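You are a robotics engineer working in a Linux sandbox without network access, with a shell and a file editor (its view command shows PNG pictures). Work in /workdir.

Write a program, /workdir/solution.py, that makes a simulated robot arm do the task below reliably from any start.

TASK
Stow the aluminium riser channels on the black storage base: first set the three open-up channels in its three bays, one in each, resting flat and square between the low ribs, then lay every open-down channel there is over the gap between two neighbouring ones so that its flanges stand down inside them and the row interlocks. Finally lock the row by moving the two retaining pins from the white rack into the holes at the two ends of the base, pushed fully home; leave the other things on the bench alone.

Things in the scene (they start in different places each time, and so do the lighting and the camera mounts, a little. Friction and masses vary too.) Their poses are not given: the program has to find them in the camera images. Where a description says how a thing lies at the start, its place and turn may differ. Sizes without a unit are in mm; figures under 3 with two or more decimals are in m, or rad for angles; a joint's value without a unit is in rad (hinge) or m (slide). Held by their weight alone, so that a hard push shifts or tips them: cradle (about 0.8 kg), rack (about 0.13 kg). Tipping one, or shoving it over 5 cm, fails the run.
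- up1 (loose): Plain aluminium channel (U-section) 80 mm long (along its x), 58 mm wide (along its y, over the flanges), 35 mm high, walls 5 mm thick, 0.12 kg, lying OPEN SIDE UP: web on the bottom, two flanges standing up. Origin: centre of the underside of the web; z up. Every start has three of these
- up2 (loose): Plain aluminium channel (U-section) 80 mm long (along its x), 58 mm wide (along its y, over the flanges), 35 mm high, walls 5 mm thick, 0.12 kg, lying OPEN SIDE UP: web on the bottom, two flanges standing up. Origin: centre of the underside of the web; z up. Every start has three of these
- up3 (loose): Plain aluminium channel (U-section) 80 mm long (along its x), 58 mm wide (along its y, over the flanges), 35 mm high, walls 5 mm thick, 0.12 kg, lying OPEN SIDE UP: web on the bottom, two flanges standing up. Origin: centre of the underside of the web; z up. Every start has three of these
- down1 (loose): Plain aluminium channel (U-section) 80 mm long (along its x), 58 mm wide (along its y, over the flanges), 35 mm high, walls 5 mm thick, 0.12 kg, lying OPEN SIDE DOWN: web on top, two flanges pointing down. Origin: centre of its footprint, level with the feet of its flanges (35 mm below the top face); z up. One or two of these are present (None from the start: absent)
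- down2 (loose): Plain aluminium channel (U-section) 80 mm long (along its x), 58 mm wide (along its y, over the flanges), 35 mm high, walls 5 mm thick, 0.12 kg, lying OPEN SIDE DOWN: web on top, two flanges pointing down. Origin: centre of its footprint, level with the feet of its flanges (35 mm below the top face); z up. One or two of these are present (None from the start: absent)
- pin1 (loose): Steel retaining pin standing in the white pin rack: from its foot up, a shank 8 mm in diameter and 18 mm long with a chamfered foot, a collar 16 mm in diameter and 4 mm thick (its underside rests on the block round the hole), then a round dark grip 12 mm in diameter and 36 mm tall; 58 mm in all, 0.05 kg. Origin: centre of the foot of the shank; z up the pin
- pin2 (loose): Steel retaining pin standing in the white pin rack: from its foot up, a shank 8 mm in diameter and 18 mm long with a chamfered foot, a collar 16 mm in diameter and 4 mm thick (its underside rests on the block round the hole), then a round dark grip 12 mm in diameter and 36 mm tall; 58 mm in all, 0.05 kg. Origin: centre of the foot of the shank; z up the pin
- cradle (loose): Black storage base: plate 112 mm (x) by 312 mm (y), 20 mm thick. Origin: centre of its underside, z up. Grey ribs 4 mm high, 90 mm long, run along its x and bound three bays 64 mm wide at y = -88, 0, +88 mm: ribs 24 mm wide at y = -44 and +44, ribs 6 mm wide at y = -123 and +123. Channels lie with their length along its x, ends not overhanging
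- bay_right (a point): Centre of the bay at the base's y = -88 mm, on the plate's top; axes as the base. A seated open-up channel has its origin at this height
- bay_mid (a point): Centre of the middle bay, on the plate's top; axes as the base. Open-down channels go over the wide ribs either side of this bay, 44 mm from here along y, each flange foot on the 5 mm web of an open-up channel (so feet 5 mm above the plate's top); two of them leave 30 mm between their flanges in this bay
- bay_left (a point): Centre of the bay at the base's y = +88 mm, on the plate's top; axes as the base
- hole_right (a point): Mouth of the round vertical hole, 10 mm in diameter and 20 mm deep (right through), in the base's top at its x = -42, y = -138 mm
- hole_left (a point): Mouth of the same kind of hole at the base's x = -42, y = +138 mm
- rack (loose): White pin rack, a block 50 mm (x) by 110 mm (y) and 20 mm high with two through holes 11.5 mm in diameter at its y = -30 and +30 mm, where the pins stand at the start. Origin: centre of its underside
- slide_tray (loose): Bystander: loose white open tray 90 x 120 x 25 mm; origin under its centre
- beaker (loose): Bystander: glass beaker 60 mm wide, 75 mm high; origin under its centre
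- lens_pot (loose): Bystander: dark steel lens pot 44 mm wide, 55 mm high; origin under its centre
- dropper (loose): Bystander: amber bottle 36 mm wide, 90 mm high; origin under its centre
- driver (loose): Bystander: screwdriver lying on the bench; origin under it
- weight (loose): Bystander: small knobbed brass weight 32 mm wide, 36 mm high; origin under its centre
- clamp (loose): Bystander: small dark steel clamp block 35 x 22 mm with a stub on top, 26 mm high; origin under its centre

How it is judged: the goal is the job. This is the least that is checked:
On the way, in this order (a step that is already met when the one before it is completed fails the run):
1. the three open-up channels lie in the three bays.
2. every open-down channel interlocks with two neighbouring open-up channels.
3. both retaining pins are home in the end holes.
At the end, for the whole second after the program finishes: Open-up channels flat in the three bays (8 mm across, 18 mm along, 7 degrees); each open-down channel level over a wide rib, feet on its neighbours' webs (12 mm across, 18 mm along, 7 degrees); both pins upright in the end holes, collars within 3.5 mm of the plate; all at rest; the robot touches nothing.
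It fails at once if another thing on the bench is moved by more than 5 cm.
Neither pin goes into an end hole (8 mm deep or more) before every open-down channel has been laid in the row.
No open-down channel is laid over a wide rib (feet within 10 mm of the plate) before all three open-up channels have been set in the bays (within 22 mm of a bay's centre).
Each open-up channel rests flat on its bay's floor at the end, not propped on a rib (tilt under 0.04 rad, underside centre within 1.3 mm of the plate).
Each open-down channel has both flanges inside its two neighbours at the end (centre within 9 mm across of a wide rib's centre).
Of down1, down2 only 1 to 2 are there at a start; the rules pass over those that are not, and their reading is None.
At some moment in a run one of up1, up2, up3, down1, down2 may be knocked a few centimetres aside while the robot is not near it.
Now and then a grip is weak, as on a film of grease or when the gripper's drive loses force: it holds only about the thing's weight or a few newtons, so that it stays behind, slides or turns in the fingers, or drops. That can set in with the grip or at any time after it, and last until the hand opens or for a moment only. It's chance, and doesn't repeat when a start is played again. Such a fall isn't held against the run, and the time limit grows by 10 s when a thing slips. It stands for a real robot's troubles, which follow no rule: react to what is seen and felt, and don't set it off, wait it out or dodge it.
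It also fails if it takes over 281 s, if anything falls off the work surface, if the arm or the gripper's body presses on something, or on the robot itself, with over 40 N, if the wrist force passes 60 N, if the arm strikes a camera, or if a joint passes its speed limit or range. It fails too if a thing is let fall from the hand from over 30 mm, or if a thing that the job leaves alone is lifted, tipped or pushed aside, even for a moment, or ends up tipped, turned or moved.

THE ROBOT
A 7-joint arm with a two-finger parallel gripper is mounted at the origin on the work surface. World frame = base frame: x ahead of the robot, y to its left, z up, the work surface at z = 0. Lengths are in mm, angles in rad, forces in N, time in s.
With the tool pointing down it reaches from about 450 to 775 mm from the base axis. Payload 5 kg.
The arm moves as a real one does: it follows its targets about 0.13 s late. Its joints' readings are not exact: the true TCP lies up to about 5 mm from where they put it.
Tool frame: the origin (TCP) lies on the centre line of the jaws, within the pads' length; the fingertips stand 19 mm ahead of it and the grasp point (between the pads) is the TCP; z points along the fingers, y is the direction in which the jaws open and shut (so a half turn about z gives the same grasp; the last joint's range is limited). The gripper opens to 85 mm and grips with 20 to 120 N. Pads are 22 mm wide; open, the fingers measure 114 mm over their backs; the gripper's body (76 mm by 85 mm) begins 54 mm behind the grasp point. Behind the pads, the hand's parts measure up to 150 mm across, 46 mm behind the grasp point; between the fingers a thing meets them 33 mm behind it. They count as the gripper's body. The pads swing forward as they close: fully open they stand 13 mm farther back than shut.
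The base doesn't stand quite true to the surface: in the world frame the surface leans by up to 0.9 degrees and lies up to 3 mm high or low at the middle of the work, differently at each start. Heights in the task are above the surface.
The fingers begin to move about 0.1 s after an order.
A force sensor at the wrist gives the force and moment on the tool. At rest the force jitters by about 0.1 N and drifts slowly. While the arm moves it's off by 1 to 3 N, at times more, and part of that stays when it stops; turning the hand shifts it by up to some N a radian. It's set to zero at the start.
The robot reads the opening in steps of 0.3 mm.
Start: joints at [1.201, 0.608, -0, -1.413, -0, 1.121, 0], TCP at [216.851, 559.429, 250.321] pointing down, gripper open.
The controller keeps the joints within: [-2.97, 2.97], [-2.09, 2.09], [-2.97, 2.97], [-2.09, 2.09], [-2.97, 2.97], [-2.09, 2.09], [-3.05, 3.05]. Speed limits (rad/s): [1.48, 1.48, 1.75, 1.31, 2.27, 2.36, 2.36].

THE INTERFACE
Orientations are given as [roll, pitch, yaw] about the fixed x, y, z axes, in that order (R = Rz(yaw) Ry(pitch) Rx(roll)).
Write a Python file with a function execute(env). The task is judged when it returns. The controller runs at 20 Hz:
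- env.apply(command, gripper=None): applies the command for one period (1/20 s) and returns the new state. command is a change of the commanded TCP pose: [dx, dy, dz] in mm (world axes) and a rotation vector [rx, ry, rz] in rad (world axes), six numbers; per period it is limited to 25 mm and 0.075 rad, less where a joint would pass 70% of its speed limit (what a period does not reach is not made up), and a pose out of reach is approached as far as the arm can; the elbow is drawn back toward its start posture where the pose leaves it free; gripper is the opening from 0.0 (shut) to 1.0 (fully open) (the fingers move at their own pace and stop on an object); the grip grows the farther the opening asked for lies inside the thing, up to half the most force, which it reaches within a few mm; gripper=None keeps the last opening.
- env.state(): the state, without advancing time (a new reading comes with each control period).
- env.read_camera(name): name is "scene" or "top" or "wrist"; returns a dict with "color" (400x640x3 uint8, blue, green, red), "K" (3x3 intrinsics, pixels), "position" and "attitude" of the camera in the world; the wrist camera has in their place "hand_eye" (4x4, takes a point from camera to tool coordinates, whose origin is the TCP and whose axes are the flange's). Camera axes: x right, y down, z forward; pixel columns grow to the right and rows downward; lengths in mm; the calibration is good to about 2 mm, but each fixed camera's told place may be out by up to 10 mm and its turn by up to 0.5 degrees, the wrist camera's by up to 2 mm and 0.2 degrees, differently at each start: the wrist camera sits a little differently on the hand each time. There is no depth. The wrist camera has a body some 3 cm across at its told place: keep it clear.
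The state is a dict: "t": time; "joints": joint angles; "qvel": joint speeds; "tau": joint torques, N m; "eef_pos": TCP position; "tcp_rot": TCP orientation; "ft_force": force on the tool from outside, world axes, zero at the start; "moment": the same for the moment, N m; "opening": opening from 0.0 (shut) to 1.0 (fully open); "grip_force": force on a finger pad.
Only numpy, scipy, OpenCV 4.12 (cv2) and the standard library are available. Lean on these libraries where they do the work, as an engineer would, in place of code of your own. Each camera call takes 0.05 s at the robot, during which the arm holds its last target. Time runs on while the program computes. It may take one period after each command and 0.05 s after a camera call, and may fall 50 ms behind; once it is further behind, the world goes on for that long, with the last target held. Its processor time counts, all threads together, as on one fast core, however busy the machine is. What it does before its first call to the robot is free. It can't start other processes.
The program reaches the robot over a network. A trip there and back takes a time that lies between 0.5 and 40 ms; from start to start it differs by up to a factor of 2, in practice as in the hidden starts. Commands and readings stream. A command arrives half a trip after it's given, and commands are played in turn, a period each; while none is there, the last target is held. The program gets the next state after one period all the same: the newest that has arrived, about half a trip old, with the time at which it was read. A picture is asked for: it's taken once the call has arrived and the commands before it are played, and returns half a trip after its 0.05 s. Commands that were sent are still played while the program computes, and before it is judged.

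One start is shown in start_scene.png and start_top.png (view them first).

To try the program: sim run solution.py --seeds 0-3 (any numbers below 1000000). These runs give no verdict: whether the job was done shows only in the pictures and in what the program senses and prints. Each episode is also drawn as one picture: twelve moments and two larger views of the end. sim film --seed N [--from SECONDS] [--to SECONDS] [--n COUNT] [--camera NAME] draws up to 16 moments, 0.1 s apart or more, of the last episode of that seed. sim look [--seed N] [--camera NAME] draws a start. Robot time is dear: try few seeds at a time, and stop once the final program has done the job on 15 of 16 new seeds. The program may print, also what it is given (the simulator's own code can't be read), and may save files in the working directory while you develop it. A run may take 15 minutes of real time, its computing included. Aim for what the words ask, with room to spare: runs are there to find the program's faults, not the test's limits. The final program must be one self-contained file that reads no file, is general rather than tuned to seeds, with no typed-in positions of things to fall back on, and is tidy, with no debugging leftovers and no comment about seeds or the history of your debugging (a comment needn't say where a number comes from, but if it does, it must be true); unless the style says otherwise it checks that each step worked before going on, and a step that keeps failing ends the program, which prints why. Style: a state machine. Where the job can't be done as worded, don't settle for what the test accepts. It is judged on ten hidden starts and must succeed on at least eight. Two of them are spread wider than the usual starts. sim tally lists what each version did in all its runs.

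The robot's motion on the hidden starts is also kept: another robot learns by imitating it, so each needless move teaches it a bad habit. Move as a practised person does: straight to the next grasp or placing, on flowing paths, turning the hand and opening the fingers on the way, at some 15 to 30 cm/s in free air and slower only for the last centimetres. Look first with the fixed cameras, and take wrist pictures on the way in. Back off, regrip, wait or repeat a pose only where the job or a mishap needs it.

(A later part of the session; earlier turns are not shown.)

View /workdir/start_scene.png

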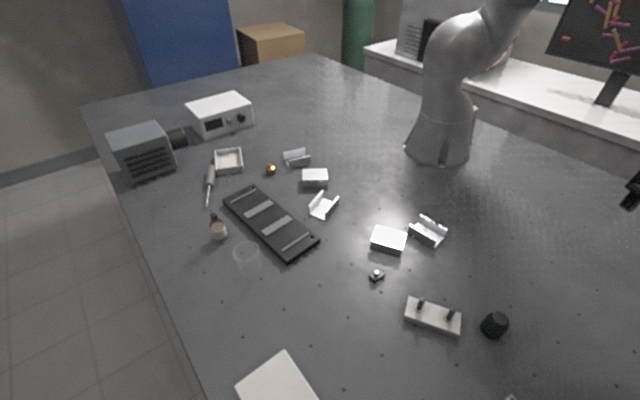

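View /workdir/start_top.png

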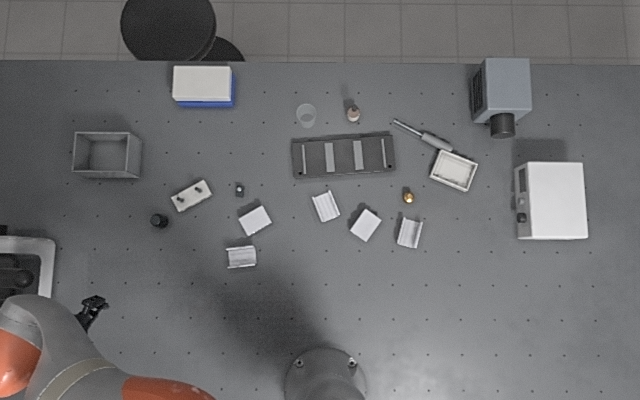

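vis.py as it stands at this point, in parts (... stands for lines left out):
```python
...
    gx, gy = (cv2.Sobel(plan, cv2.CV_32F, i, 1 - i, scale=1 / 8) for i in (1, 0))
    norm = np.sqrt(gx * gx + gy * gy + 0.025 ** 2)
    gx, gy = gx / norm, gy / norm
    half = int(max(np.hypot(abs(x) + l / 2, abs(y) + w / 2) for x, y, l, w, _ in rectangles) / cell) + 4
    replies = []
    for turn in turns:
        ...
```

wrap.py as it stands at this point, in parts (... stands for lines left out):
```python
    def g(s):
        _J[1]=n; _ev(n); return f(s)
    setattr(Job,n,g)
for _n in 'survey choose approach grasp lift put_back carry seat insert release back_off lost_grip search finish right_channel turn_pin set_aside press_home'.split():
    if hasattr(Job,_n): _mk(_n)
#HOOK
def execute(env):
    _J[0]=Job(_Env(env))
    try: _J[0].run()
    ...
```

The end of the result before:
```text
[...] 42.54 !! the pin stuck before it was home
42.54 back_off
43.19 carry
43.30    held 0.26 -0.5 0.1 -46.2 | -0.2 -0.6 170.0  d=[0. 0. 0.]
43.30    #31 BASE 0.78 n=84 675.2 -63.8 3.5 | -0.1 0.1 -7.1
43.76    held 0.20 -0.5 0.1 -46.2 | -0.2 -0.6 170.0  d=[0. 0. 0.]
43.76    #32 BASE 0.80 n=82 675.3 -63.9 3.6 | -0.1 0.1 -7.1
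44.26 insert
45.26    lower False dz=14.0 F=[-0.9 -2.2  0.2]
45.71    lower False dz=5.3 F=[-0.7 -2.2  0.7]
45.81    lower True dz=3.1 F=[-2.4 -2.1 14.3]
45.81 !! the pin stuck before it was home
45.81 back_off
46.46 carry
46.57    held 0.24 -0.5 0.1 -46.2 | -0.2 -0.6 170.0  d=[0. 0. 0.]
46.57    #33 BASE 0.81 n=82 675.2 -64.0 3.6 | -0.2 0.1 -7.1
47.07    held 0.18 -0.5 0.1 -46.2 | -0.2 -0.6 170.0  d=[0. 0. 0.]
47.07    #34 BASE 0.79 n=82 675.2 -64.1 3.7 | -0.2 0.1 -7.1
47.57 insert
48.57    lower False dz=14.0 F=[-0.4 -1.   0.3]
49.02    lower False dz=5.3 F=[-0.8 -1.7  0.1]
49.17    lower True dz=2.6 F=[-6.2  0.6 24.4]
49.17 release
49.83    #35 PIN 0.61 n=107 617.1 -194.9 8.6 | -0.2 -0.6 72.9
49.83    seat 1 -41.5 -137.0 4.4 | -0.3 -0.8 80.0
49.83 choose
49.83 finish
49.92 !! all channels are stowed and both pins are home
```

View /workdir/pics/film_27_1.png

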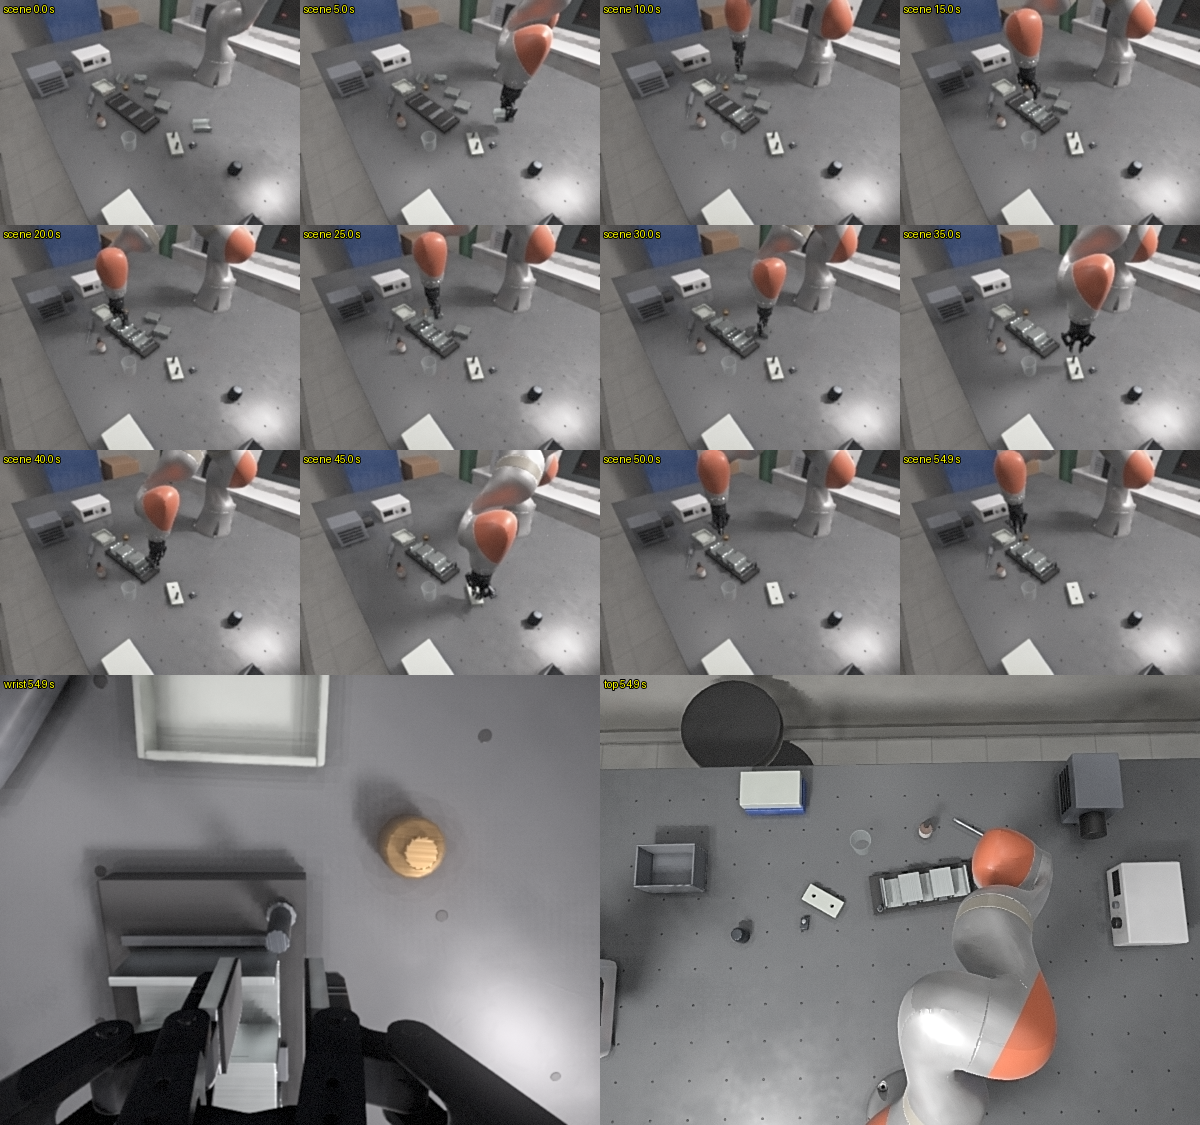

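```bash
cd /workdir; cat > t6.py <<'E'
from solution import *
import pickle
np.set_printoptions(suppress=True,precision=2,linewidth=160)
SH={'UP':UP,'DOWN':DOWN,'PIN':PIN,'BASE':BASE,'RACK':RACK}
def V(S): return View(S['shot'],S['hand']@S['shot']['hand_eye'],[(hand_shape(S['opening']),S['hand'])])
for seed in (1,2,3,4):
    R=pickle.load(open(f'data/run_{seed}.pkl','rb'));res=[]
    for S in R['shots']:
        if S['state']!='carry' or not 'hand' in S: continue
        W=[(SH[n],T) for n,T in S['world']];k=S['part']+2
        v=V(S).behind([w for i,w in enumerate(W) if i>1 and i!=k]+[(W[k][0],S['hand']@S['held'])])
        sc,T,_=v.best_fit(BASE,v.search(BASE,W[0][1],21,3),UNSEEN)
        p,uv,n=v.edges(BASE,T);gap,m=v.edge_gaps(uv,n,2)
        g=v.sample(v.gx,uv[None])[0]*n[:,0]+v.sample(v.gy,uv[None])[0]*n[:,1]
        loc=transform(inverse(T),p);ok=(m>.5)&(loc[:,2]>22)
        res.append(np.mean((gap*np.sign(g))[ok]))
    print(seed,np.array(res))
    t=np.array([k[2]['t'] for k in R['ticks']]);F=np.array([np.linalg.norm(k[2]['ft_force']) for k in R['ticks']])
    print([(round(t[i],1),R['ticks'][i][4],round(F[i])) for i in range(1,len(F)-1) if F[i]>17 and F[i]>=F[i-1:i+2].max()])
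R=pickle.load(open(f'data/run_3.pkl','rb'))
for k in R['ticks']:
    s=k[2]
    if k[4] in('grasp','lift') and s['t']<6: print('%.2f'%s['t'],k[4],round(k[1]*85),s['eef_pos'],s['ft_force'],round(s['opening']*85,1),round(s['grip_force']))
t=np.array([k[2]['t'] for k in R['ticks']]);P=np.array([k[2]['eef_pos'] for k in R['ticks']])
sp=np.linalg.norm(np.diff(P,axis=0),axis=1)/np.diff(t)
im=np.full((760,1800,3),255,np.uint8)
for row in (0,1):
  for y,col in((sp,(0,0,255)),(P[1:,2]*2,(255,0,0))):
    cv2.polylines(im,[np.c_[(t[1:]-row*24)*75,370+380*row-y].astype(np.int32)],False,col,1,cv2.LINE_AA)
  for h in (0,100,200,300): cv2.line(im,(0,370+380*row-h),(1800,370+380*row-h),(200,200,200))
cv2.imwrite('m1.png',im)
E
python3 t6.py
```

View /workdir/m1.png

```text
1 [ 0.08 -0.2   0.16 -0.12  0.21 -0.06  0.11 -0.52  0.25  0.14   nan -0.3   0.28  0.33]
[(np.float64(4.4), 'lift', 24), (np.float64(7.6), 'release', 24), (np.float64(11.1), 'lift', 24), (np.float64(14.2), 'release', 23), (np.float64(20.5), 'release', 23), (np.float64(23.7), 'lift', 29), (np.float64(26.9), 'release', 22), (np.float64(29.9), 'lift', 27), (np.float64(39.8), 'release', 27)]
2 [-0.44 -0.16 -0.19 -0.01 -0.18 -0.09 -0.25 -0.12 -0.24 -0.13 -1.33 -0.44 -0.05 -0.18  0.09 -0.12 -0.06  0.34 -0.02  0.37  0.02 -0.06]
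[(np.float64(3.8), 'grasp', 24), (np.float64(7.5), 'release', 20), (np.float64(10.1), 'grasp', 29), (np.float64(12.8), 'release', 27), (np.float64(15.6), 'grasp', 30), (np.float64(18.5), 'release', 20), (np.float64(21.4), 'grasp', 22), (np.float64(24.7), 'release', 22), (np.float64(39.6), 'release', 30)]
3 [-0.21 -0.25 -0.44 -0.42 -0.05 -0.23 -0.06 -0.27   nan -0.48 -0.2  -0.08]
[(np.float64(3.6), 'grasp', 31), (np.float64(7.3), 'release', 18), (np.float64(10.2), 'grasp', 22), (np.float64(13.3), 'release', 21), (np.float64(16.8), 'grasp', 28), (np.float64(23.5), 'grasp', 19), (np.float64(35.7), 'release', 33), (np.float64(45.2), 'release', 17)]
4 [ 0.12  0.03 -0.02  0.24  0.34 -0.31  0.17 -0.31 -0.31 -0.07  0.31  0.19  0.14  0.35  0.36  0.33]
[(np.float64(4.6), 'grasp', 30), (np.float64(13.2), 'release', 22), (np.float64(16.8), 'grasp', 31), (np.float64(23.9), 'grasp', 19), (np.float64(33.9), 'release', 32), (np.float64(42.6), 'back_off', 32), (np.float64(45.9), 'back_off', 28), (np.float64(49.2), 'release', 34)]
3.36 grasp 65 [345.46 284.27  31.16] [ 0.07 -0.9  -1.6 ] 70.1 0
3.41 grasp 60 [345.43 284.23  28.74] [-0.21 -0.61 -1.25] 70.1 0
3.46 grasp 58 [345.41 284.22  27.33] [-0.26 -0.44 -1.16] 65.9 0
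3.51 grasp 56 [345.42 284.23  26.64] [ 0.15 -0.39 -0.58] 60.9 0
3.56 grasp 54 [345.45 284.25  26.32] [ 0.09 -0.4  -0.33] 58.2 0
3.61 grasp 52 [345.5  284.31  26.41] [-4.77 -4.4  29.96] 57.1 45
3.66 lift 50 [345.54 284.34  26.5 ] [-4.61 -4.09 29.26] 56.8 57
3.71 lift 50 [345.52 284.31  26.68] [-0.94 -0.77  2.8 ] 56.5 63
3.76 lift 50 [345.44 284.28  27.59] [-0.11 -0.03 -3.09] 56.5 64
3.81 lift 50 [345.36 284.22  30.06] [ 0.37  0.24 -3.12] 56.5 64
3.86 lift 50 [345.35 284.2   34.25] [-0.42  0.14 -3.69] 56.5 64
3.91 lift 50 [345.37 284.21  40.01] [ 0.26  0.47 -2.69] 56.5 64
3.96 lift 50 [345.41 284.25  47.12] [ 0.07 -0.3  -2.12] 56.5 64
4.01 lift 50 [345.47 284.3   55.19] [ 0.29 -0.82 -1.75] 56.5 64
numpy/_core/fromnumeric.py:3860: RuntimeWarning: Mean of empty slice.
  return _methods._mean(a, axis=axis, dtype=dtype,
numpy/_core/_methods.py:144: RuntimeWarning: invalid value encountered in scalar divide
  ret = ret.dtype.type(ret / rcount)
```

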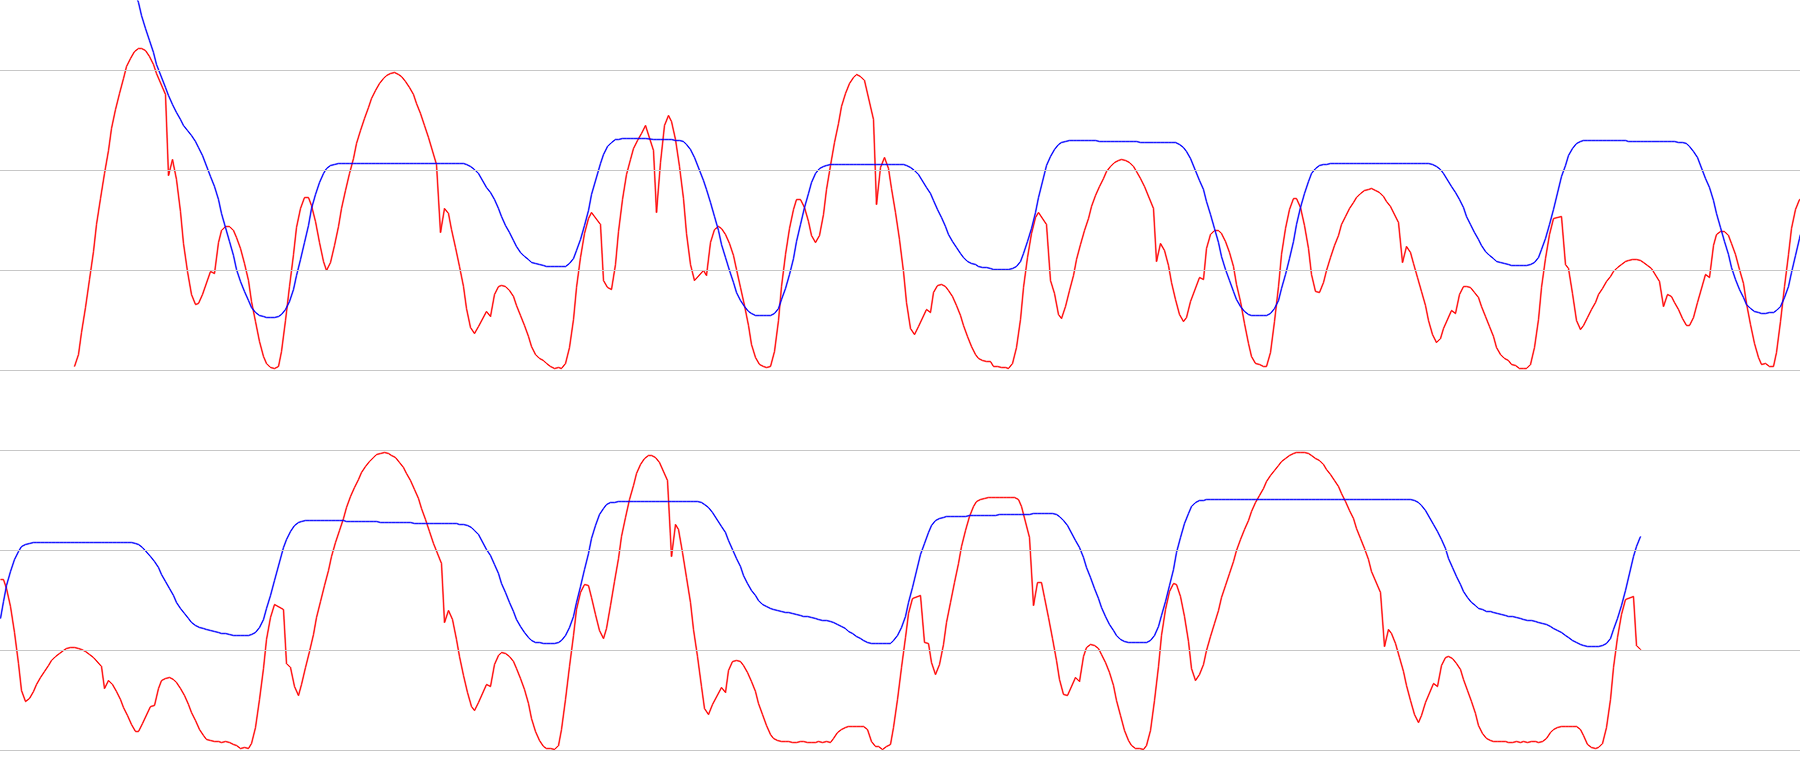

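```bash
cd /workdir; python3 - <<'E'
from ed import *
edit([("MAX_TRIES = 6                 # grasps per part","MAX_TRIES = 10                # approaches per part\nSLANT = np.pi / 4             # the hand swings from -SLANT to +SLANT to right a fallen part"),
("UP, DOWN = channel_shape(True)",'''def hand_points(width):
    """Points on the underside of the fingers, the body and the camera, in the tool frame."""
    tip, half = fingertip(width), width / 2
    rows = ((11, half, tip), (11, half + 7.5, tip), (11, half + 14.5, tip - 20), (14, half + 22, tip - 36),
            (20, min(half + 40, 75), -46), (38, 43, -54), (38, 15, -54))
    points = [(x, side * y, z) for reach, y, z in rows for x in np.linspace(-reach, reach, 7) for side in (-1, 1)]
    return np.array(points + [(x, y, -109) for x in (57, 87) for y in (-7, 23)])


UP, DOWN = channel_shape(True)'''),
("""    def project(self, points):""",'''    def without(self, others):
        """The same picture with the edges of these (shape, pose) pairs struck out of searches."""
        mask = np.ones(self.grey.shape, np.float32)
        for shape, T in others:
            _, uv, normal = self.edges(shape, T)
            for point, along in zip(uv, 5 * normal[:, ::-1] * (1, -1)):
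                cv2.line(mask, np.int32(point - along).tolist(), np.int32(point + along).tolist(), 0, 5)
        view = copy.copy(self)
        view.fields = {0: self.fields[0] * mask[..., None]}
        return view

    def project(self, points):'''),
("""    def outlines(self, rectangles, z, turns, count, cell=3.0):
        \"\"\"Best (score, pose) pairs for a pattern of rectangles (x, y, length, width, brightness) at height z.\"\"\"
        xs, ys = (np.arange(lo, hi, cell) for lo, hi in BENCH)
        grid = np.dstack([*np.meshgrid(xs, ys), np.full((len(ys), len(xs)), z)])
        plan = cv2.GaussianBlur(self.sample(self.grey, self.project(grid)), (0, 0), 0.7)
""","""    def outlines(self, rectangles, z, turns, count, area=BENCH, cell=3.0):
        \"\"\"Best (score, pose) pairs for a pattern of rectangles (x, y, length, width, brightness) at height z.\"\"\"
        xs, ys = (np.arange(lo, hi, cell) for lo, hi in area)
        plan = cv2.GaussianBlur(self.brightness(np.eye(4), xs, ys, z), (0, 0), 0.7)
"""),
("half = int(np.hypot(*rectangles[0][2:4]) / 2 / cell) + 4","half = int(max(np.hypot(abs(x) + l / 2, abs(y) + w / 2) for x, y, l, w, _ in rectangles) / cell) + 4"),
("int(50 / cell), -1, -1)","16, -1, -1)"),
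("""    def brightness(self, T, xs, ys, z):
""","""    def brightness(self, T, xs, ys, z):
        \"\"\"Log brightness on a grid in the plane z of the frame T.\"\"\"
"""),
("""# ---------------------------------------------------------------- arm
""",'''def find_clutter(top, channels):
    """Bench points at which the top camera shows anything but bare bench or a channel."""
    xs, ys = (np.arange(lo, hi, 4.0) for lo, hi in BENCH)
    plan = np.uint8(np.clip(80 * (top.brightness(np.eye(4), xs, ys, 15) - 3), 0, 255))
    rows, columns = np.nonzero(cv2.absdiff(cv2.medianBlur(plan, 5), cv2.medianBlur(plan, 41)) > 14)
    points = np.c_[xs[columns], ys[rows]]
    return points[cdist(points, [T[:2, 3] for T in channels]).min(1) > 68]


def fallen_channel(view, shape, near):
    """Best fit of a channel about a point of the bench, trying the likeliest ways of lying first."""
    centre = np.array([0, 0, 17.5])
    ways = [(0, 0, 17.5), (0, 0, 39), (np.pi / 2, 0, 29), (0, 0.3, 29), (0.35, 0, 28), (0, 0, 74),
            (np.pi / 2, 0, 50), (np.pi, 0, 17.5), (0, 0.45, 55), (0.55, 0, 52)]
    best = (0.0, None, None)
    for roll, pitch, height in ways:
        R = rpy((roll, pitch, 0))
        turns = np.radians(np.arange(0, 360 if abs(R[2, 2]) < 0.99 else 180, 10))
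        starts = view.search(shape, pose(near + (0, 0, height) - R @ centre, rot=R), 100, 5, turns)[:3]
        found = view.best_fit(shape, starts, spread(25, 25, 15, 0.15, 0.15, 0.15), reaches=(8, 8, 6, 4, 3, 2, 2))
        best = max(best, found, key=lambda f: f[0])
        if best[0] > 0.68:
            break
    return best


def fallen_pin(view, near, levels):
    """Best fit of a pin lying at one of these heights: a dark bar beside a bright collar and shank."""
    pattern = [(11, 0, 36, 12, -1), (-9, 0, 4, 16, 0.7), (-20, 0, 18, 8, 0.7)]
    lying = pose((-29, 0, 9.1), rot=rpy((0, np.pi / 2 + 0.055, 0)))     # it rests on its collar and its head
    eye, area = view.T[:3, 3], [(c - 200, c + 200) for c in near[:2]]
    best = (0.0, None, None)
    for outline, T in view.outlines(pattern, levels[0] + 7, np.radians(np.arange(0, 360, 10)), 6, area, 1.5):
        for level in levels:
            xy = eye[:2] + (T[:2, 3] - eye[:2]) * (level + 7 - eye[2]) / (levels[0] + 7 - eye[2])
            start = pose((*xy, level), yaw_of(T)) @ lying
            score, fitted, cov = view.fit(PIN, start, spread(2, 2, 2, 0.03, 0.03, 0.1), reaches=(3, 2, 2))
            best = max(best, ((score + outline) / 2, fitted, cov), key=lambda f: f[0])
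    return best


# ---------------------------------------------------------------- arm
'''),
("from scipy.spatial.transform","from scipy.spatial.distance import cdist\nfrom scipy.spatial.transform"),
("class Arm:\n",'''def reachable(q):
    """Whether the arm takes this hand vector with its joints clear of their limits and its wrist bent."""
    bearing, goal = np.arctan2(q[1], q[0]), hand_pose(q)
    joints = np.array([bearing, 0.7, 0, -1.5, 0, 0.95, bearing - q[5]])
    for _ in range(20):
        T, jacobian = kinematics(joints)
        step = np.linalg.pinv(jacobian) @ twist(T, goal)
        joints += step / max(1.0, np.abs(step).max() / 0.3)
    return np.abs(step).max() < 1e-3 and -2.0 < joints[3] < -0.6 and 0.5 < joints[5] < 1.9 and abs(joints[6]) < 2.8


class Arm:
'''),
("    def brake(self, span=0.2):",'''    def move(self, q, span=None):
        return self.stroke(q - self.goal, span)

    def brake(self, span=0.2):'''),
])
between("UNSEEN = spread(","def execute(env)",'''UNSEEN = spread(25, 25, 8, 0.012, 0.012, 0.1)       # known from the fixed cameras only
DRIFT = spread(3, 3, 0.5, 0.003, 0.003, 0.02)       # between two wrist pictures
GOOD_FIT, SURE_FIT = 0.5, 0.62


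class Part:
    def __init__(self, shape, T):
        self.shape, self.T, self.cov = shape, T, UNSEEN
        self.surveyed = T         # pose from the fixed cameras, until the wrist camera has seen it
        self.slot = None          # index of the slot that it is known to sit in
        self.disturbed = False    # knocked or dropped, so that anything may lie beside it
        self.tries = self.bumps = 0

    @property
    def name(self):
        return NAMES[self.shape]

    @property
    def fallen(self):
        return tilt_of(self.T) > 0.7

    @property
    def good_fit(self):
        return GOOD_FIT if self.shape is not PIN else 0.3 if self.fallen else 0.4


class Job:
    """State machine: each state is a method that returns the next one."""

    def __init__(self, env):
        self.arm = Arm(env)
        self.base = self.rack = self.clutter = None
        self.parts = []
        self.part = self.slot = None      # what is being moved, and where to
        self.grip = self.span = None      # hand pose in the part's frame, and the width gripped
        self.held = None                  # the part's pose in the tool frame while it is held
        self.taken_at = None              # hand vector of the last grasp
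        self.jaw_offsets = [0.0]          # where the wrist camera sees the middle of the jaws
        self.heights = []                 # measured points of the bench

    def run(self):
        state = self.survey
        while state:
            if self.arm.state["t"] > TIME_LIMIT:
                raise Failure("out of time")
            try:
                state = state()
            except Dropped:
                print(f"the {self.part.name} slipped out of the fingers")
                state = self.lost_grip
            except Bumped:
                print(f"unexpected contact while handling the {self.part.name}")
                state = self.back_off

    # ---- what is known about the bench

    def bench(self, xy):
        """Height of the bench: a plane through the measured points, held near level."""
        points = np.reshape(self.heights, (-1, 3))
        A = np.c_[points[:, :2] - xy[:2], np.ones(len(points))]
        return np.linalg.solve(A.T @ A + np.diag([1e4, 1e4, 0.02]), A.T @ points[:, 2])[2]

    def others(self, part):
        """Shapes and poses of all known things but this one and the one in the hand."""
        return [(p.shape, p.T) for p in [self.base, self.rack, *self.parts]
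                if p is not part and not (p is self.part and self.held is not None)]

    def slot_pose(self, shape, slot):
        return self.base.T @ SLOTS[shape][slot]

    def seat_of(self, part):
        """The slot that the part sits in squarely, if any."""
        for slot in range(len(SLOTS[part.shape])):
            T = inverse(self.slot_pose(part.shape, slot)) @ part.T
            x, y, z = np.abs(T[:3, 3])
            if part.shape is PIN:
                if np.hypot(x, y) < 4.5 and z < 6 and tilt_of(T) < 0.15:
                    return slot
            elif x < 9 and y < 3.2 and z < 3.2 and tilt_of(T) < 0.04 and abs(wrap(yaw_of(T), np.pi)) < 0.07:
                return slot
        return None

    def update(self, part, T, cov):
        """Accept a new pose, and pass on what it says about everything that depends on it."""
        move = T @ inverse(part.T)
        part.T, part.cov = T, cov
        riders = []
        if part is self.base:
            riders = [p for p in self.parts if p.slot is not None]
        elif part is self.rack:
            riders = [p for p in self.parts if p.shape is PIN and p.surveyed is not None]
        for p in riders:
            p.T = move @ p.T
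        if part.surveyed is not None and part.shape is not PIN:
            self.heights.append(T[:3, 3])
            bias = T[:2, 3] - part.surveyed[:2, 3]
            part.disturbed = apart(T, inverse(move) @ T) > (12 if len(self.heights) > 1 else 22)
            for p in [self.base, self.rack, *self.parts]:
                if not part.disturbed and p is not part and p not in riders and p.surveyed is not None:
                    p.T = pose((*bias, self.bench(p.T[:3, 3]))) @ p.surveyed
        part.surveyed = None

    def locate(self, part, view, reach=6):
        """Refine a part's pose in a wrist picture, within a reach; False if it is not found there."""
        view = view.behind(self.others(part))
        score, T, cov = view.best_fit(part.shape, [part.T] + view.search(part.shape, part.T, 6, 1),
                                      part.cov + DRIFT, part.T)
        searches = [(30, 3, np.radians([-8, -4, 0, 4, 8])), (80, 4, np.radians(np.arange(-90, 90, 7.5)))]
        for distance, step, turns in searches:
            if distance <= reach and (score < SURE_FIT or distance == 30):
                sight = view if distance == 30 else view.within(np.eye(4)).without(self.others(part))
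                found = view.best_fit(part.shape, sight.search(part.shape, part.T, distance, step, turns)[:2], UNSEEN)
                twin = found[1] is not None and any(
                    shape is part.shape and apart(T, found[1]) < 25 for shape, T in self.others(part))
                if found[0] > score + 0.04 and not twin:
                    score, T, cov = found
        if score > part.good_fit:
            self.update(part, T, cov)
        return score > part.good_fit

    def locate_target(self, view, reach):
        """Refine the pose of the part to be grasped; a standing pin takes its height from the rack."""
        part = self.part
        if part.shape is not PIN:
            return self.locate(part, view, reach)
        if apart(part.T, self.rack.T) < 40 and not part.fallen:
            if not self.locate(self.rack, view, 30):
                return False
            x, y, _ = transform(inverse(self.rack.T), part.T[:3, 3])
            part.T = pose(transform(self.rack.T, (x, y, PLATE - 18)), yaw_of(part.T))
            part.cov = spread(2, 2, 0.01, 1e-3, 1e-3, 1e-3)
        return self.locate(part, view)

    def locate_held(self, view, hand):
        """Measure how the part sits in the fingers, in which it may slide and turn."""
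        view, shape = view.within(hand), self.part.shape
        if shape is PIN:
            slides = [self.held @ pose((0, 0, -slide)) for slide in np.arange(-3, 28, 1.0)]
            scores = np.array([view.score(PIN, T) for T in slides])
            if scores.max() > max(0.3, scores[:7].max() + 0.1):
                self.held = slides[scores.argmax()]
            if self.part.fallen:
                self.held = view.fit(PIN, self.held, spread(1.5, 0.5, 1.5, 0.005, 0.03, 0.005), reaches=(4, 3, 2))[1]
            return
        cov = spread(3, 1.5, 3, 0.005, 0.03, 0.005)
        score, T, _ = view.fit(shape, self.held, cov)
        if score < GOOD_FIT or np.linalg.norm(T[:3, 3] - self.held[:3, 3]) > 3:
            starts = [pose((0, 0, slide), rot=rotmat((0, pitch, 0))) @ self.held
                      for slide in np.arange(0, 21, 4) for pitch in np.arange(-0.6, 0.61, 0.15)]
            starts.sort(key=lambda S: -view.score(shape, S, blur=3))
            other, S, _ = view.best_fit(shape, starts[:4], cov + spread(1, 0, 5, 0, 0.1, 0))
            if other > score + 0.05:
                score, T = other, S
        if score > 0.7 * GOOD_FIT:
            self.held = T
        if score > GOOD_FIT:
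            self.jaw_offsets.append(T[1, 3])

    def row_intact(self, view):
        """Check the stowed channels that are in plain sight; one that is gone counts as loose again."""
        for part in self.parts:
            if part.slot is not None and part.shape is not PIN:
                sight = view.behind(self.others(part))
                if len(sight.edges(part.shape, part.T)[0]) > 60:
                    if sight.best_fit(part.shape, [part.T], spread(2, 2, 1, 0.01, 0.01, 0.02))[0] < 0.3:
                        print(f"an {part.name} has left its place in the row")
                        part.slot, part.disturbed = None, True
                        return False
        return True

    # ---- hand poses

    def clear(self, hand, width):
        """Whether the hand can come down to this pose past all the known things."""
        points = transform(hand, hand_points(width))
        above = hand[:3, 3] + (0, 0, 1e5)
        return not any(shape.hides(transform(inverse(T), points), transform(inverse(T), above), 1.0).any()
                       for shape, T in self.others(self.part))

    def room(self, xy, direction):
        """Free distance round a slanted hand that leans from xy along a level direction."""
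        known = [transform(T, shape.points)[:, :2] for shape, T in self.others(self.part)]
        line = xy + np.outer([0, 50, 100, 150], direction)
        return cdist(line, np.vstack([self.clutter, *known])).min()

    def upright_grips(self):
        """Hand poses for a part that stands the right way up, the handiest first."""
        part, now, final = self.part, self.arm.goal[5], self.place_yaw()
        if part.shape is PIN:
            return [part.T @ pose((0, 0, 46), (now + final) / 2 + turn - yaw_of(part.T)) @ POINT_DOWN
                    for turn in (0, 0.8, -0.8, 1.6)]
        yaws = [wrap(yaw_of(part.T) + half) for half in (0, np.pi)]
        half = np.pi * np.argmin([abs(yaw - now) + 1.5 * abs(yaw - final) for yaw in yaws])
        return [part.T @ pose((along, 0, height), half) @ POINT_DOWN
                for along, height in ((0, 29), (0, 38), (15, 33), (-15, 33), (30, 33), (-30, 33))]

    def fallen_grips(self):
        """Hand poses for a fallen part: slanted, to right it, or else upright, to lay it somewhere roomier."""
        part = self.part
        head = part.T[:2, 2] if abs(part.T[2, 2]) < 0.7 else part.T[:2, 1]
        head = head / np.linalg.norm(head)
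        yaw = np.arctan2(-head[1], -head[0])
        if part.shape is PIN:
            slanted, level = transform(part.T, (0, 0, 48)) + (0, 0, 16), transform(part.T, (0, 0, 38)) + (0, 0, 14)
        else:
            middle, top = transform(part.T, (0, 0, 17.5)), transform(part.T, part.shape.points)[:, 2].max()
            slanted, level = np.r_[middle[:2] + 3 * head, top - 15], np.r_[middle[:2], top - 16]
        q = np.r_[slanted, 0, -SLANT, yaw]
        grips = [hand_pose(q)] if reachable(q) and self.room(q[:2], head) > 30 else []
        return grips + [hand_pose(np.r_[level, 0, 0, wrap(yaw, np.pi)])]

    def plan_grip(self):
        """Choose a grip with room for the fingers, passing over those that ended in a bump."""
        part = self.part
        self.span = 12.0 if part.shape is PIN else 80.0 if part.fallen else 58.0
        grips = self.fallen_grips() if part.fallen else self.upright_grips()
        for play in (16 if part.shape is PIN else 12, 6):
            width = min(self.span + play, 85.0)
            free = [hand for hand in grips if self.clear(hand, width)]
            if free:
                self.grip, self.arm.width = inverse(part.T) @ free[part.bumps % len(free)], width
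                return True
        return False

    def grasp_vector(self):
        hand = self.part.T @ self.grip @ pose((0, -np.median(self.jaw_offsets), 0))
        return hand_vector(hand, np.arctan2(hand[1, 3], hand[0, 3]))

    def place_yaw(self):
        """Jaws across the row for a channel; along the bays for a pin, with the camera outboard."""
        turn = np.sign(SLOTS[PIN][self.slot][1, 3]) * np.pi / 2 if self.part.shape is PIN else 0
        return yaw_of(self.base.T) + turn

    def place_vector(self):
        """Hand vector that puts the held part upright in its slot."""
        target, upright = self.slot_pose(self.part.shape, self.slot), POINT_DOWN @ self.held
        pitch = -np.arctan2(upright[0, 2], upright[2, 2])
        q = np.array([0, 0, 0, 0, pitch if abs(pitch) > 0.03 else 0, self.place_yaw()])
        if self.part.shape is not PIN:
            q[5] += wrap(yaw_of(target) - yaw_of(hand_pose(q) @ self.held), np.pi)
        q[:3] = target[:3, 3] - (hand_pose(q) @ self.held)[:3, 3]
        return q

    def spare_vector(self, pitch):
        """Hand vector that lays the held part on a roomy spot nearby, where a slanted hand works well."""
        here, options = self.arm.goal, []
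        for radius in (470, 510, 550):
            for bearing in np.radians(np.arange(-40, 41, 4)):
                xy = radius * np.array([np.cos(bearing), np.sin(bearing)])
                for yaw in (bearing - np.pi / 2, bearing + np.pi / 2):
                    q = np.r_[xy, 0, 0, pitch, yaw]
                    lean = np.array([np.cos(yaw), np.sin(yaw)]) if pitch else -(hand_pose(q) @ self.held)[:2, 2] * -1
                    cost = 0.05 * np.linalg.norm(xy - here[:2]) + 4 * abs(yaw - here[5])
                    options.append((min(self.room(xy, lean), 90) - cost, q))
        q = max(options, key=lambda option: option[0])[1]
        q[2] = self.bench(q) - transform(hand_pose(q) @ self.held, self.part.shape.points)[:, 2].min()
        return q

    def carry_height(self):
        return self.bench(self.arm.goal) + CARRY_HEIGHT + np.linalg.norm(self.held[:3, 3])

    def rise(self):
        """Start climbing with the empty hand, and play it until the way is clear for travelling on."""
        arm = self.arm
        end = arm.climb(max(self.bench(arm.goal) + HOVER_HEIGHT, arm.goal[2]))
        arm.run(arm.clock + 0.6 * (end - arm.clock), limit=2.5 * BUMP)

    def count_try(self):
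        self.part.tries += 1
        if self.part.tries > MAX_TRIES:
            raise Failure(f"the {self.part.name} is still not in its place after {MAX_TRIES} tries")

    # ---- states of the plain job

    def survey(self):
        """Find everything with the fixed cameras."""
        for _ in range(3):
            top, scene = self.arm.fixed_view("top"), self.arm.fixed_view("scene")
            base, rack = find_base(top), find_rack(top)
            if base is not None and rack is not None:
                channels = find_channels(top, scene, base, rack)[:5]
                if len(channels) >= 4:
                    break
        else:
            raise Failure("the base, the rack and at least four channels were not all found")
        self.base, self.rack = Part(BASE, base), Part(RACK, rack)
        for rank, (_, poses) in enumerate(sorted(channels, key=lambda c: -c[0])):
            shape = UP if rank < 3 else DOWN
            self.parts.append(Part(shape, poses[shape]))
        self.clutter = find_clutter(top, [p.T for p in self.parts])
        self.parts += [Part(PIN, rack @ pose((0, y, PLATE - 18))) for y in (-30, 30)]
        return self.choose

    def choose(self):
        """Take the nearest loose part of the earliest unfinished step, and give it a slot."""
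        for shape, slots in SLOTS.items():
            loose = [p for p in self.parts if p.shape is shape and p.slot is None]
            if loose:
                break
        else:
            return self.finish
        taken = [p.slot for p in self.parts if p.shape is shape]
        free = [s for s in range(len(slots)) if s not in taken]
        loose.sort(key=lambda p: transform(inverse(self.base.T), p.T[:3, 3])[1])
        for part in sorted(loose, key=lambda p: (not p.disturbed, apart(p.T, self.arm.pose))):
            self.part = part
            if shape is PIN:
                self.slot = free[0]
            elif len(loose) < len(free):
                self.slot = min(free, key=lambda s: apart(part.T, self.slot_pose(shape, s)))
            else:
                self.slot = free[loose.index(part)]
            if self.plan_grip():
                self.count_try()
                return self.approach_fallen if part.fallen else self.approach
        raise Failure(f"there is no room for the fingers beside the {self.part.name}")

    def approach(self):
        """Travel to the part and descend round it, correcting from two wrist pictures."""
        arm, part = self.arm, self.part
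        q = self.grasp_vector()
        arrival = arm.steer(q)
        arm.climb(max(self.bench(q) + HOVER_HEIGHT, q[2] + 60), arrival - arm.clock)
        arm.run(arrival - 0.55)
        early = self.locate_target(arm.wrist_view()[0], 30)
        if early:
            arm.steer(self.grasp_vector(), 0.5)
            arm.run(arrival - 0.2)
            arm.climb(self.grasp_vector()[2] + 26 * part.disturbed, 0.95)
        arm.run(arrival + 0.05)
        found = self.locate_target(arm.wrist_view()[0], 30 if early else 80)
        q = self.grasp_vector()
        off = np.linalg.norm((q - arm.goal) * (1, 1, 0, 0, 0, 50))
        if not found or off > (8 if early else 20) or not self.clear(hand_pose(q), arm.width):
            if early:
                arm.brake(0.1)
            return self.choose if found else self.search
        arm.tare()
        steered = arm.steer(q)
        if not early:
            arm.run(steered - 0.2)
        arm.climb(q[2] + 26 * part.disturbed, max(0.4, arm.end - arm.clock) if early else 0.95)
        arm.run(arm.end - 0.05, limit=0.6 * BUMP)
        if part.disturbed and arm.lower_until_touch(q[2], 2 * CREEP):
            raise Bumped
        return self.grasp

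    def grasp(self):
        """Close gently, and check that the fingers hold something of the part's width."""
        arm, part = self.arm, self.part
        for _ in range(16):
            arm.width = max(self.span - 8, arm.width - (5 if arm.width > self.span + 5 else 2))
            arm.tick()
            if arm.state["grip_force"] > 1.6 * FIRM_GRIP:
                break
        arm.width = self.span - 8
        if abs(arm.opening - self.span + 1) > 4 or arm.state["grip_force"] < FIRM_GRIP:
            print(f"no firm hold on the {part.name}")
            return self.release
        self.taken_at, self.held = arm.goal, inverse(arm.pose) @ part.T
        self.held[1, 3] += np.median(self.jaw_offsets) - transform(self.held, (0, 0, 17.5 * (part.shape is not PIN)))[1]
        arm.empty_below = self.span - 5
        return self.lift

    def lift(self):
        """Rise until the part is clear of its neighbours, if the grip stays firm."""
        arm, part = self.arm, self.part
        end = arm.climb(max(self.carry_height(), arm.goal[2] + 45))
        clear = arm.clock + 0.6 * (end - arm.clock)
        while arm.clock < clear:
            arm.run(arm.clock + PERIOD, limit=2.5 * BUMP)
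            if arm.state["grip_force"] < FIRM_GRIP:
                print(f"the grip on the {part.name} is weak")
                arm.brake(0.1)
                return self.put_back
        slanted = self.taken_at[4] < -0.8 * SLANT
        return self.set_aside if part.fallen and not (slanted and part.shape is PIN) else self.carry

    def carry(self):
        """Travel to the slot and descend to just above it, correcting from two wrist pictures."""
        arm, part = self.arm, self.part
        gap = 22 if part.shape is PIN else 3
        arrival = arm.steer(self.place_vector())
        arm.run(arrival - 0.55)
        view, early = self.locate_slot()
        if early and not self.row_intact(view):
            return self.put_back
        arm.steer(self.place_vector(), 0.5)
        if early:
            arm.run(arrival - 0.12)
            arm.climb(self.place_vector()[2] + gap, 0.9)
        arm.run(arrival + 0.12)
        if not self.locate_slot()[1]:
            print("the base is not seen from the wrist")
            arm.brake(0.1)
            return self.back_off
        arm.tare()
        q = self.place_vector()
        steered = arm.steer(q)
        if not early:
            arm.run(steered - 0.2)
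        arm.climb(q[2] + gap, max(0.4, arm.end - arm.clock) if early else 0.9)
        arm.run(arm.end - 0.1, limit=0.5 * BUMP)
        return self.insert if part.shape is PIN else self.seat

    def locate_slot(self):
        """Measure the held part and the base in one picture, so that the camera's errors cancel."""
        view, hand = self.arm.wrist_view()
        self.locate_held(view, hand)
        view = view.behind([(self.part.shape, hand @ self.held)])
        return view, self.locate(self.base, view, 30 if self.base.surveyed is not None or self.part.tries > 1 else 6)

    def seat(self):
        """Lower a channel until it rests; it must do so at the height of its slot."""
        arm, z = self.arm, self.place_vector()[2]
        arm.lower_until_touch(z - 4)
        if arm.pose[2, 3] > z + 2.8:
            print(f"the {self.part.name} came to rest too high")
            return self.back_off
        return self.release

    def insert(self):
        """Feel the pin into its hole, trying round about if it lands on the rim, and push it home."""
        arm, q = self.arm, self.place_vector()
        for attempt, offset in enumerate([(0, 0), (2.5, 0), (-2.5, 0), (0, 2.5), (0, -2.5), (5, 0), (-5, 0)]):
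            if attempt:
                arm.run(arm.climb(arm.goal[2] + 2, 0.15))
                arm.run(arm.steer(q + np.r_[transform(pose(yaw=q[5]), (*offset, 0)), 0, 0, 0], 0.25))
            if not arm.lower_until_touch(q[2] + 13, 1.5 * CREEP):
                break
        else:
            print("the pin did not find its hole")
            return self.back_off
        if not arm.lower_until_touch(q[2] + 4, 3 * CREEP):
            arm.lower_until_touch(q[2] - 4)
        if arm.pose[2, 3] > q[2] + 6:
            print("the pin stuck before it was home")
            return self.back_off
        return self.release

    def release(self):
        """Let go, rise, and check in a wrist picture where the part has been left."""
        arm, part = self.arm, self.part
        if self.held is not None:
            part.T = arm.pose @ self.held
        arm.empty_below = self.held = None
        arm.width = min(self.span + 11, 85.0)
        for _ in range(12):
            arm.tick()
            if arm.opening > self.span + 2:
                break
        self.rise()
        part.cov = spread(1, 1, 1.5, 0.03, 0.03, 0.01)
        view = arm.wrist_view()[0]
        if not self.locate(part, view):
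            return self.search
        if self.base.surveyed is None and apart(part.T, self.base.T) < 160:
            self.locate(self.base, view)
            self.row_intact(view)
        part.slot = self.seat_of(part)
        return self.choose

    def finish(self):
        self.arm.run(self.arm.end + 0.15)
        print("all channels are stowed and both pins are home")

    # ---- states after a mishap

    def set_down(self, q):
        """Bring the held part to the hand vector q and lower it until it rests."""
        arm = self.arm
        if np.linalg.norm((q - arm.goal) * (1, 1, 0, 50, 50, 50)) > 3:
            arm.run(arm.steer(q) - 0.1)
        self.locate_held(*arm.wrist_view())
        hand = hand_pose(q)
        sunk = q[2] - transform(hand @ self.held, self.part.shape.points)[:, 2].min()
        sunk -= self.taken_at[2] - transform(self.part.T, self.part.shape.points)[:, 2].min()
        z = q[2] + max(sunk, 0) * (q is self.taken_at)
        arm.run(arm.climb(min(arm.goal[2], z + 5)))
        arm.tare()
        arm.lower_until_touch(q[2] - 4)
        return self.release

    def put_back(self):
        """Return the part to where it was taken from."""
        return self.set_down(self.taken_at)

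    def set_aside(self):
        """Lay a fallen part on a roomy spot; a slanted grip gives it a quarter turn on the way."""
        self.arm.run()
        return self.set_down(self.spare_vector(SLANT if self.taken_at[4] < -0.8 * SLANT else 0))

    def approach_fallen(self):
        """Come at a fallen part along the fingers, and feel for what a pin lies on."""
        arm, part = self.arm, self.part
        q = self.grasp_vector()
        back = np.r_[-hand_pose(q)[:3, 2], 0, 0, 0]
        arrival = arm.steer(q + 70 * back)
        arm.run(arrival - 0.2)
        arm.run(arm.climb((q + 70 * back)[2]) + 0.1)
        if not self.locate(part, arm.wrist_view()[0], 30):
            return self.search
        q = self.grasp_vector()
        arm.run(arm.move(q + 70 * back) - 0.1)
        arm.tare()
        above = 7 if part.shape is PIN else 24
        arm.run(arm.move(q + (0, 0, above, 0, 0, 0), 1.0), limit=0.6 * BUMP)
        if part.shape is not PIN:
            if arm.lower_until_touch(q[2], 2 * CREEP):
                raise Bumped
        elif arm.lower_until_touch(q[2] - 6):
            arm.run(arm.climb(arm.goal[2] + 1.5, 0.15))
        return self.grasp

    def back_off(self):
        """Get clear of an unexpected contact, and try the move again."""
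        if self.held is None:
            self.part.bumps += 1
            self.rise()
            return self.choose
        self.count_try()
        self.arm.run(self.arm.climb(self.carry_height()), limit=2.5 * BUMP)
        return self.put_back if self.part.fallen and self.part.shape is not PIN else self.carry

    def lost_grip(self):
        """Stop; a part that was lost over its own place is most likely still there."""
        arm, part = self.arm, self.part
        T, self.held = arm.pose @ self.held, None
        arm.brake()
        arm.width = min(self.span + 12, 85.0)
        if apart(T, part.T) < 10 and T[2, 3] - part.T[2, 3] < 45 and not part.fallen:
            self.rise()
            return self.choose
        part.T = pose(T[:3, 3])
        return self.search

    def search(self):
        """Look from above, and then round about, for a part that has been knocked aside or dropped."""
        arm, part = self.arm, self.part
        arm.width = 85.0
        centre = np.r_[part.T[:2, 3], self.bench(part.T[:3, 3])]
        end = arm.climb(centre[2] + HOVER_HEIGHT + 50)
        arm.run(arm.clock + 0.5 * (end - arm.clock), limit=2.5 * BUMP)
        for offset in ((0, 0), (-120, 0), (0, 140), (120, 0), (0, -140)):
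            near = centre + (*offset, 0)
            eye = near[:2] * np.clip(np.hypot(*near[:2]) - 20, 450, 740) / np.hypot(*near[:2])
            yaw = np.clip(arm.goal[5], *(np.arctan2(near[1], near[0]) + np.array([-2, 2])))
            arm.steer(np.r_[eye, 0, 0, 0, yaw])
            arm.run(arm.end + 0.1)
            view = arm.wrist_view()[0]
            for other in [self.base, self.rack]:
                self.locate(other, view)
            score, T, cov = self.find_lost(view, near)
            if score > (0.42 if part.shape is PIN else GOOD_FIT):
                part.T, part.cov, part.surveyed, part.disturbed = T, cov, None, True
                part.slot = self.seat_of(part)
                return self.choose
        raise Failure(f"the {part.name} is not found")

    def find_lost(self, view, near):
        part, others = self.part, self.others(self.part)
        if part.shape is not PIN:
            return fallen_channel(view.without(others), part.shape, near)
        holes = [self.slot_pose(PIN, s) for s in (0, 1)] + [self.rack.T @ pose((0, y, PLATE - 18)) for y in (-30, 30)]
        holes = [H for H in holes if not any(shape is PIN and apart(H, T) < 10 for shape, T in others)]
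        standing = view.behind(others).best_fit(PIN, holes, spread(2, 2, 1, 0.01, 0.01, 0.01))
        if standing[0] > GOOD_FIT:
            return standing
        return fallen_pin(view, near, near[2] + np.array([0, PLATE, PLATE + 5, PLATE + 40]))


''')
edit([("""    def score(self, shape, T):
        _, uv, normal = self.edges(shape, T)
        return float(self.support(uv[None], normal).sum()""","""    def score(self, shape, T, blur=0):
        _, uv, normal = self.edges(shape, T)
        return float(self.support(uv[None], normal, blur).sum()"""),
("view.within(np.eye(4)).without(","view.without("),
("-(hand_pose(q) @ self.held)[:2, 2] * -1","(hand_pose(q) @ self.held)[:2, 2]"),
("""                    shape is part.shape and apart(T, found[1]) < 25 for shape, T in self.others(part))""","""                    shape in (UP, DOWN) and apart(other, found[1]) < 25 for shape, other in self.others(part))"""),
("twin = found[1] is not None and any(","twin = found[0] > 0 and part.shape in (UP, DOWN) and any("),
("""        move = T @ inverse(part.T)
        part.T,""","""        move, surprise = T @ inverse(part.T), apart(T, part.T)
        part.T,"""),
("apart(T, inverse(move) @ T) >","surprise >"),
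])
s=open('wrap.py').read()
s=s.replace("right_channel turn_pin set_aside press_home","approach_fallen set_aside")
open('wrap.py','w').write(s)
E
time ./go.sh 5-8
```

```text
seed 5: ran (53.87 s, 1.53 s of it while the program computed)
  peaks : {'wrist_N': 28.28, 'joint_speed': 0.66}
  printed:
    52.5 all channels are stowed and both pins are home
seed 6: ran (49.47 s, 1.84 s of it while the program computed)
  peaks : {'wrist_N': 26.59, 'joint_speed': 0.61}
  printed:
    48.1 all channels are stowed and both pins are home
seed 7: ran (78.41 s, 3.15 s of it while the program computed)
  peaks : {'wrist_N': 58.88, 'joint_speed': 0.7}
  printed:
    25.3 the grip on the open-down channel is weak
    49.0 an open-up channel has left its place in the row
    58.4 no firm hold on the open-up channel
    62.2 unexpected contact while handling the open-up channel
    77.0 all channels are stowed and both pins are home
seed 8: ran (51.72 s, 2.38 s of it while the program computed)
  peaks : {'wrist_N': 31.91, 'joint_speed': 0.61}
  printed:
    50.3 all channels are stowed and both pins are home
seed 5 drawn, picture: /workdir/pics/film_31_5.png
seed 6 drawn, picture: /workdir/pics/film_31_6.png
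seed 7 drawn, picture: /workdir/pics/film_31_7.png
seed 8 drawn, picture: /workdir/pics/film_31_8.png
4 run

real	1m37.156s
user	0m0.073s
sys	0m0.012s
```

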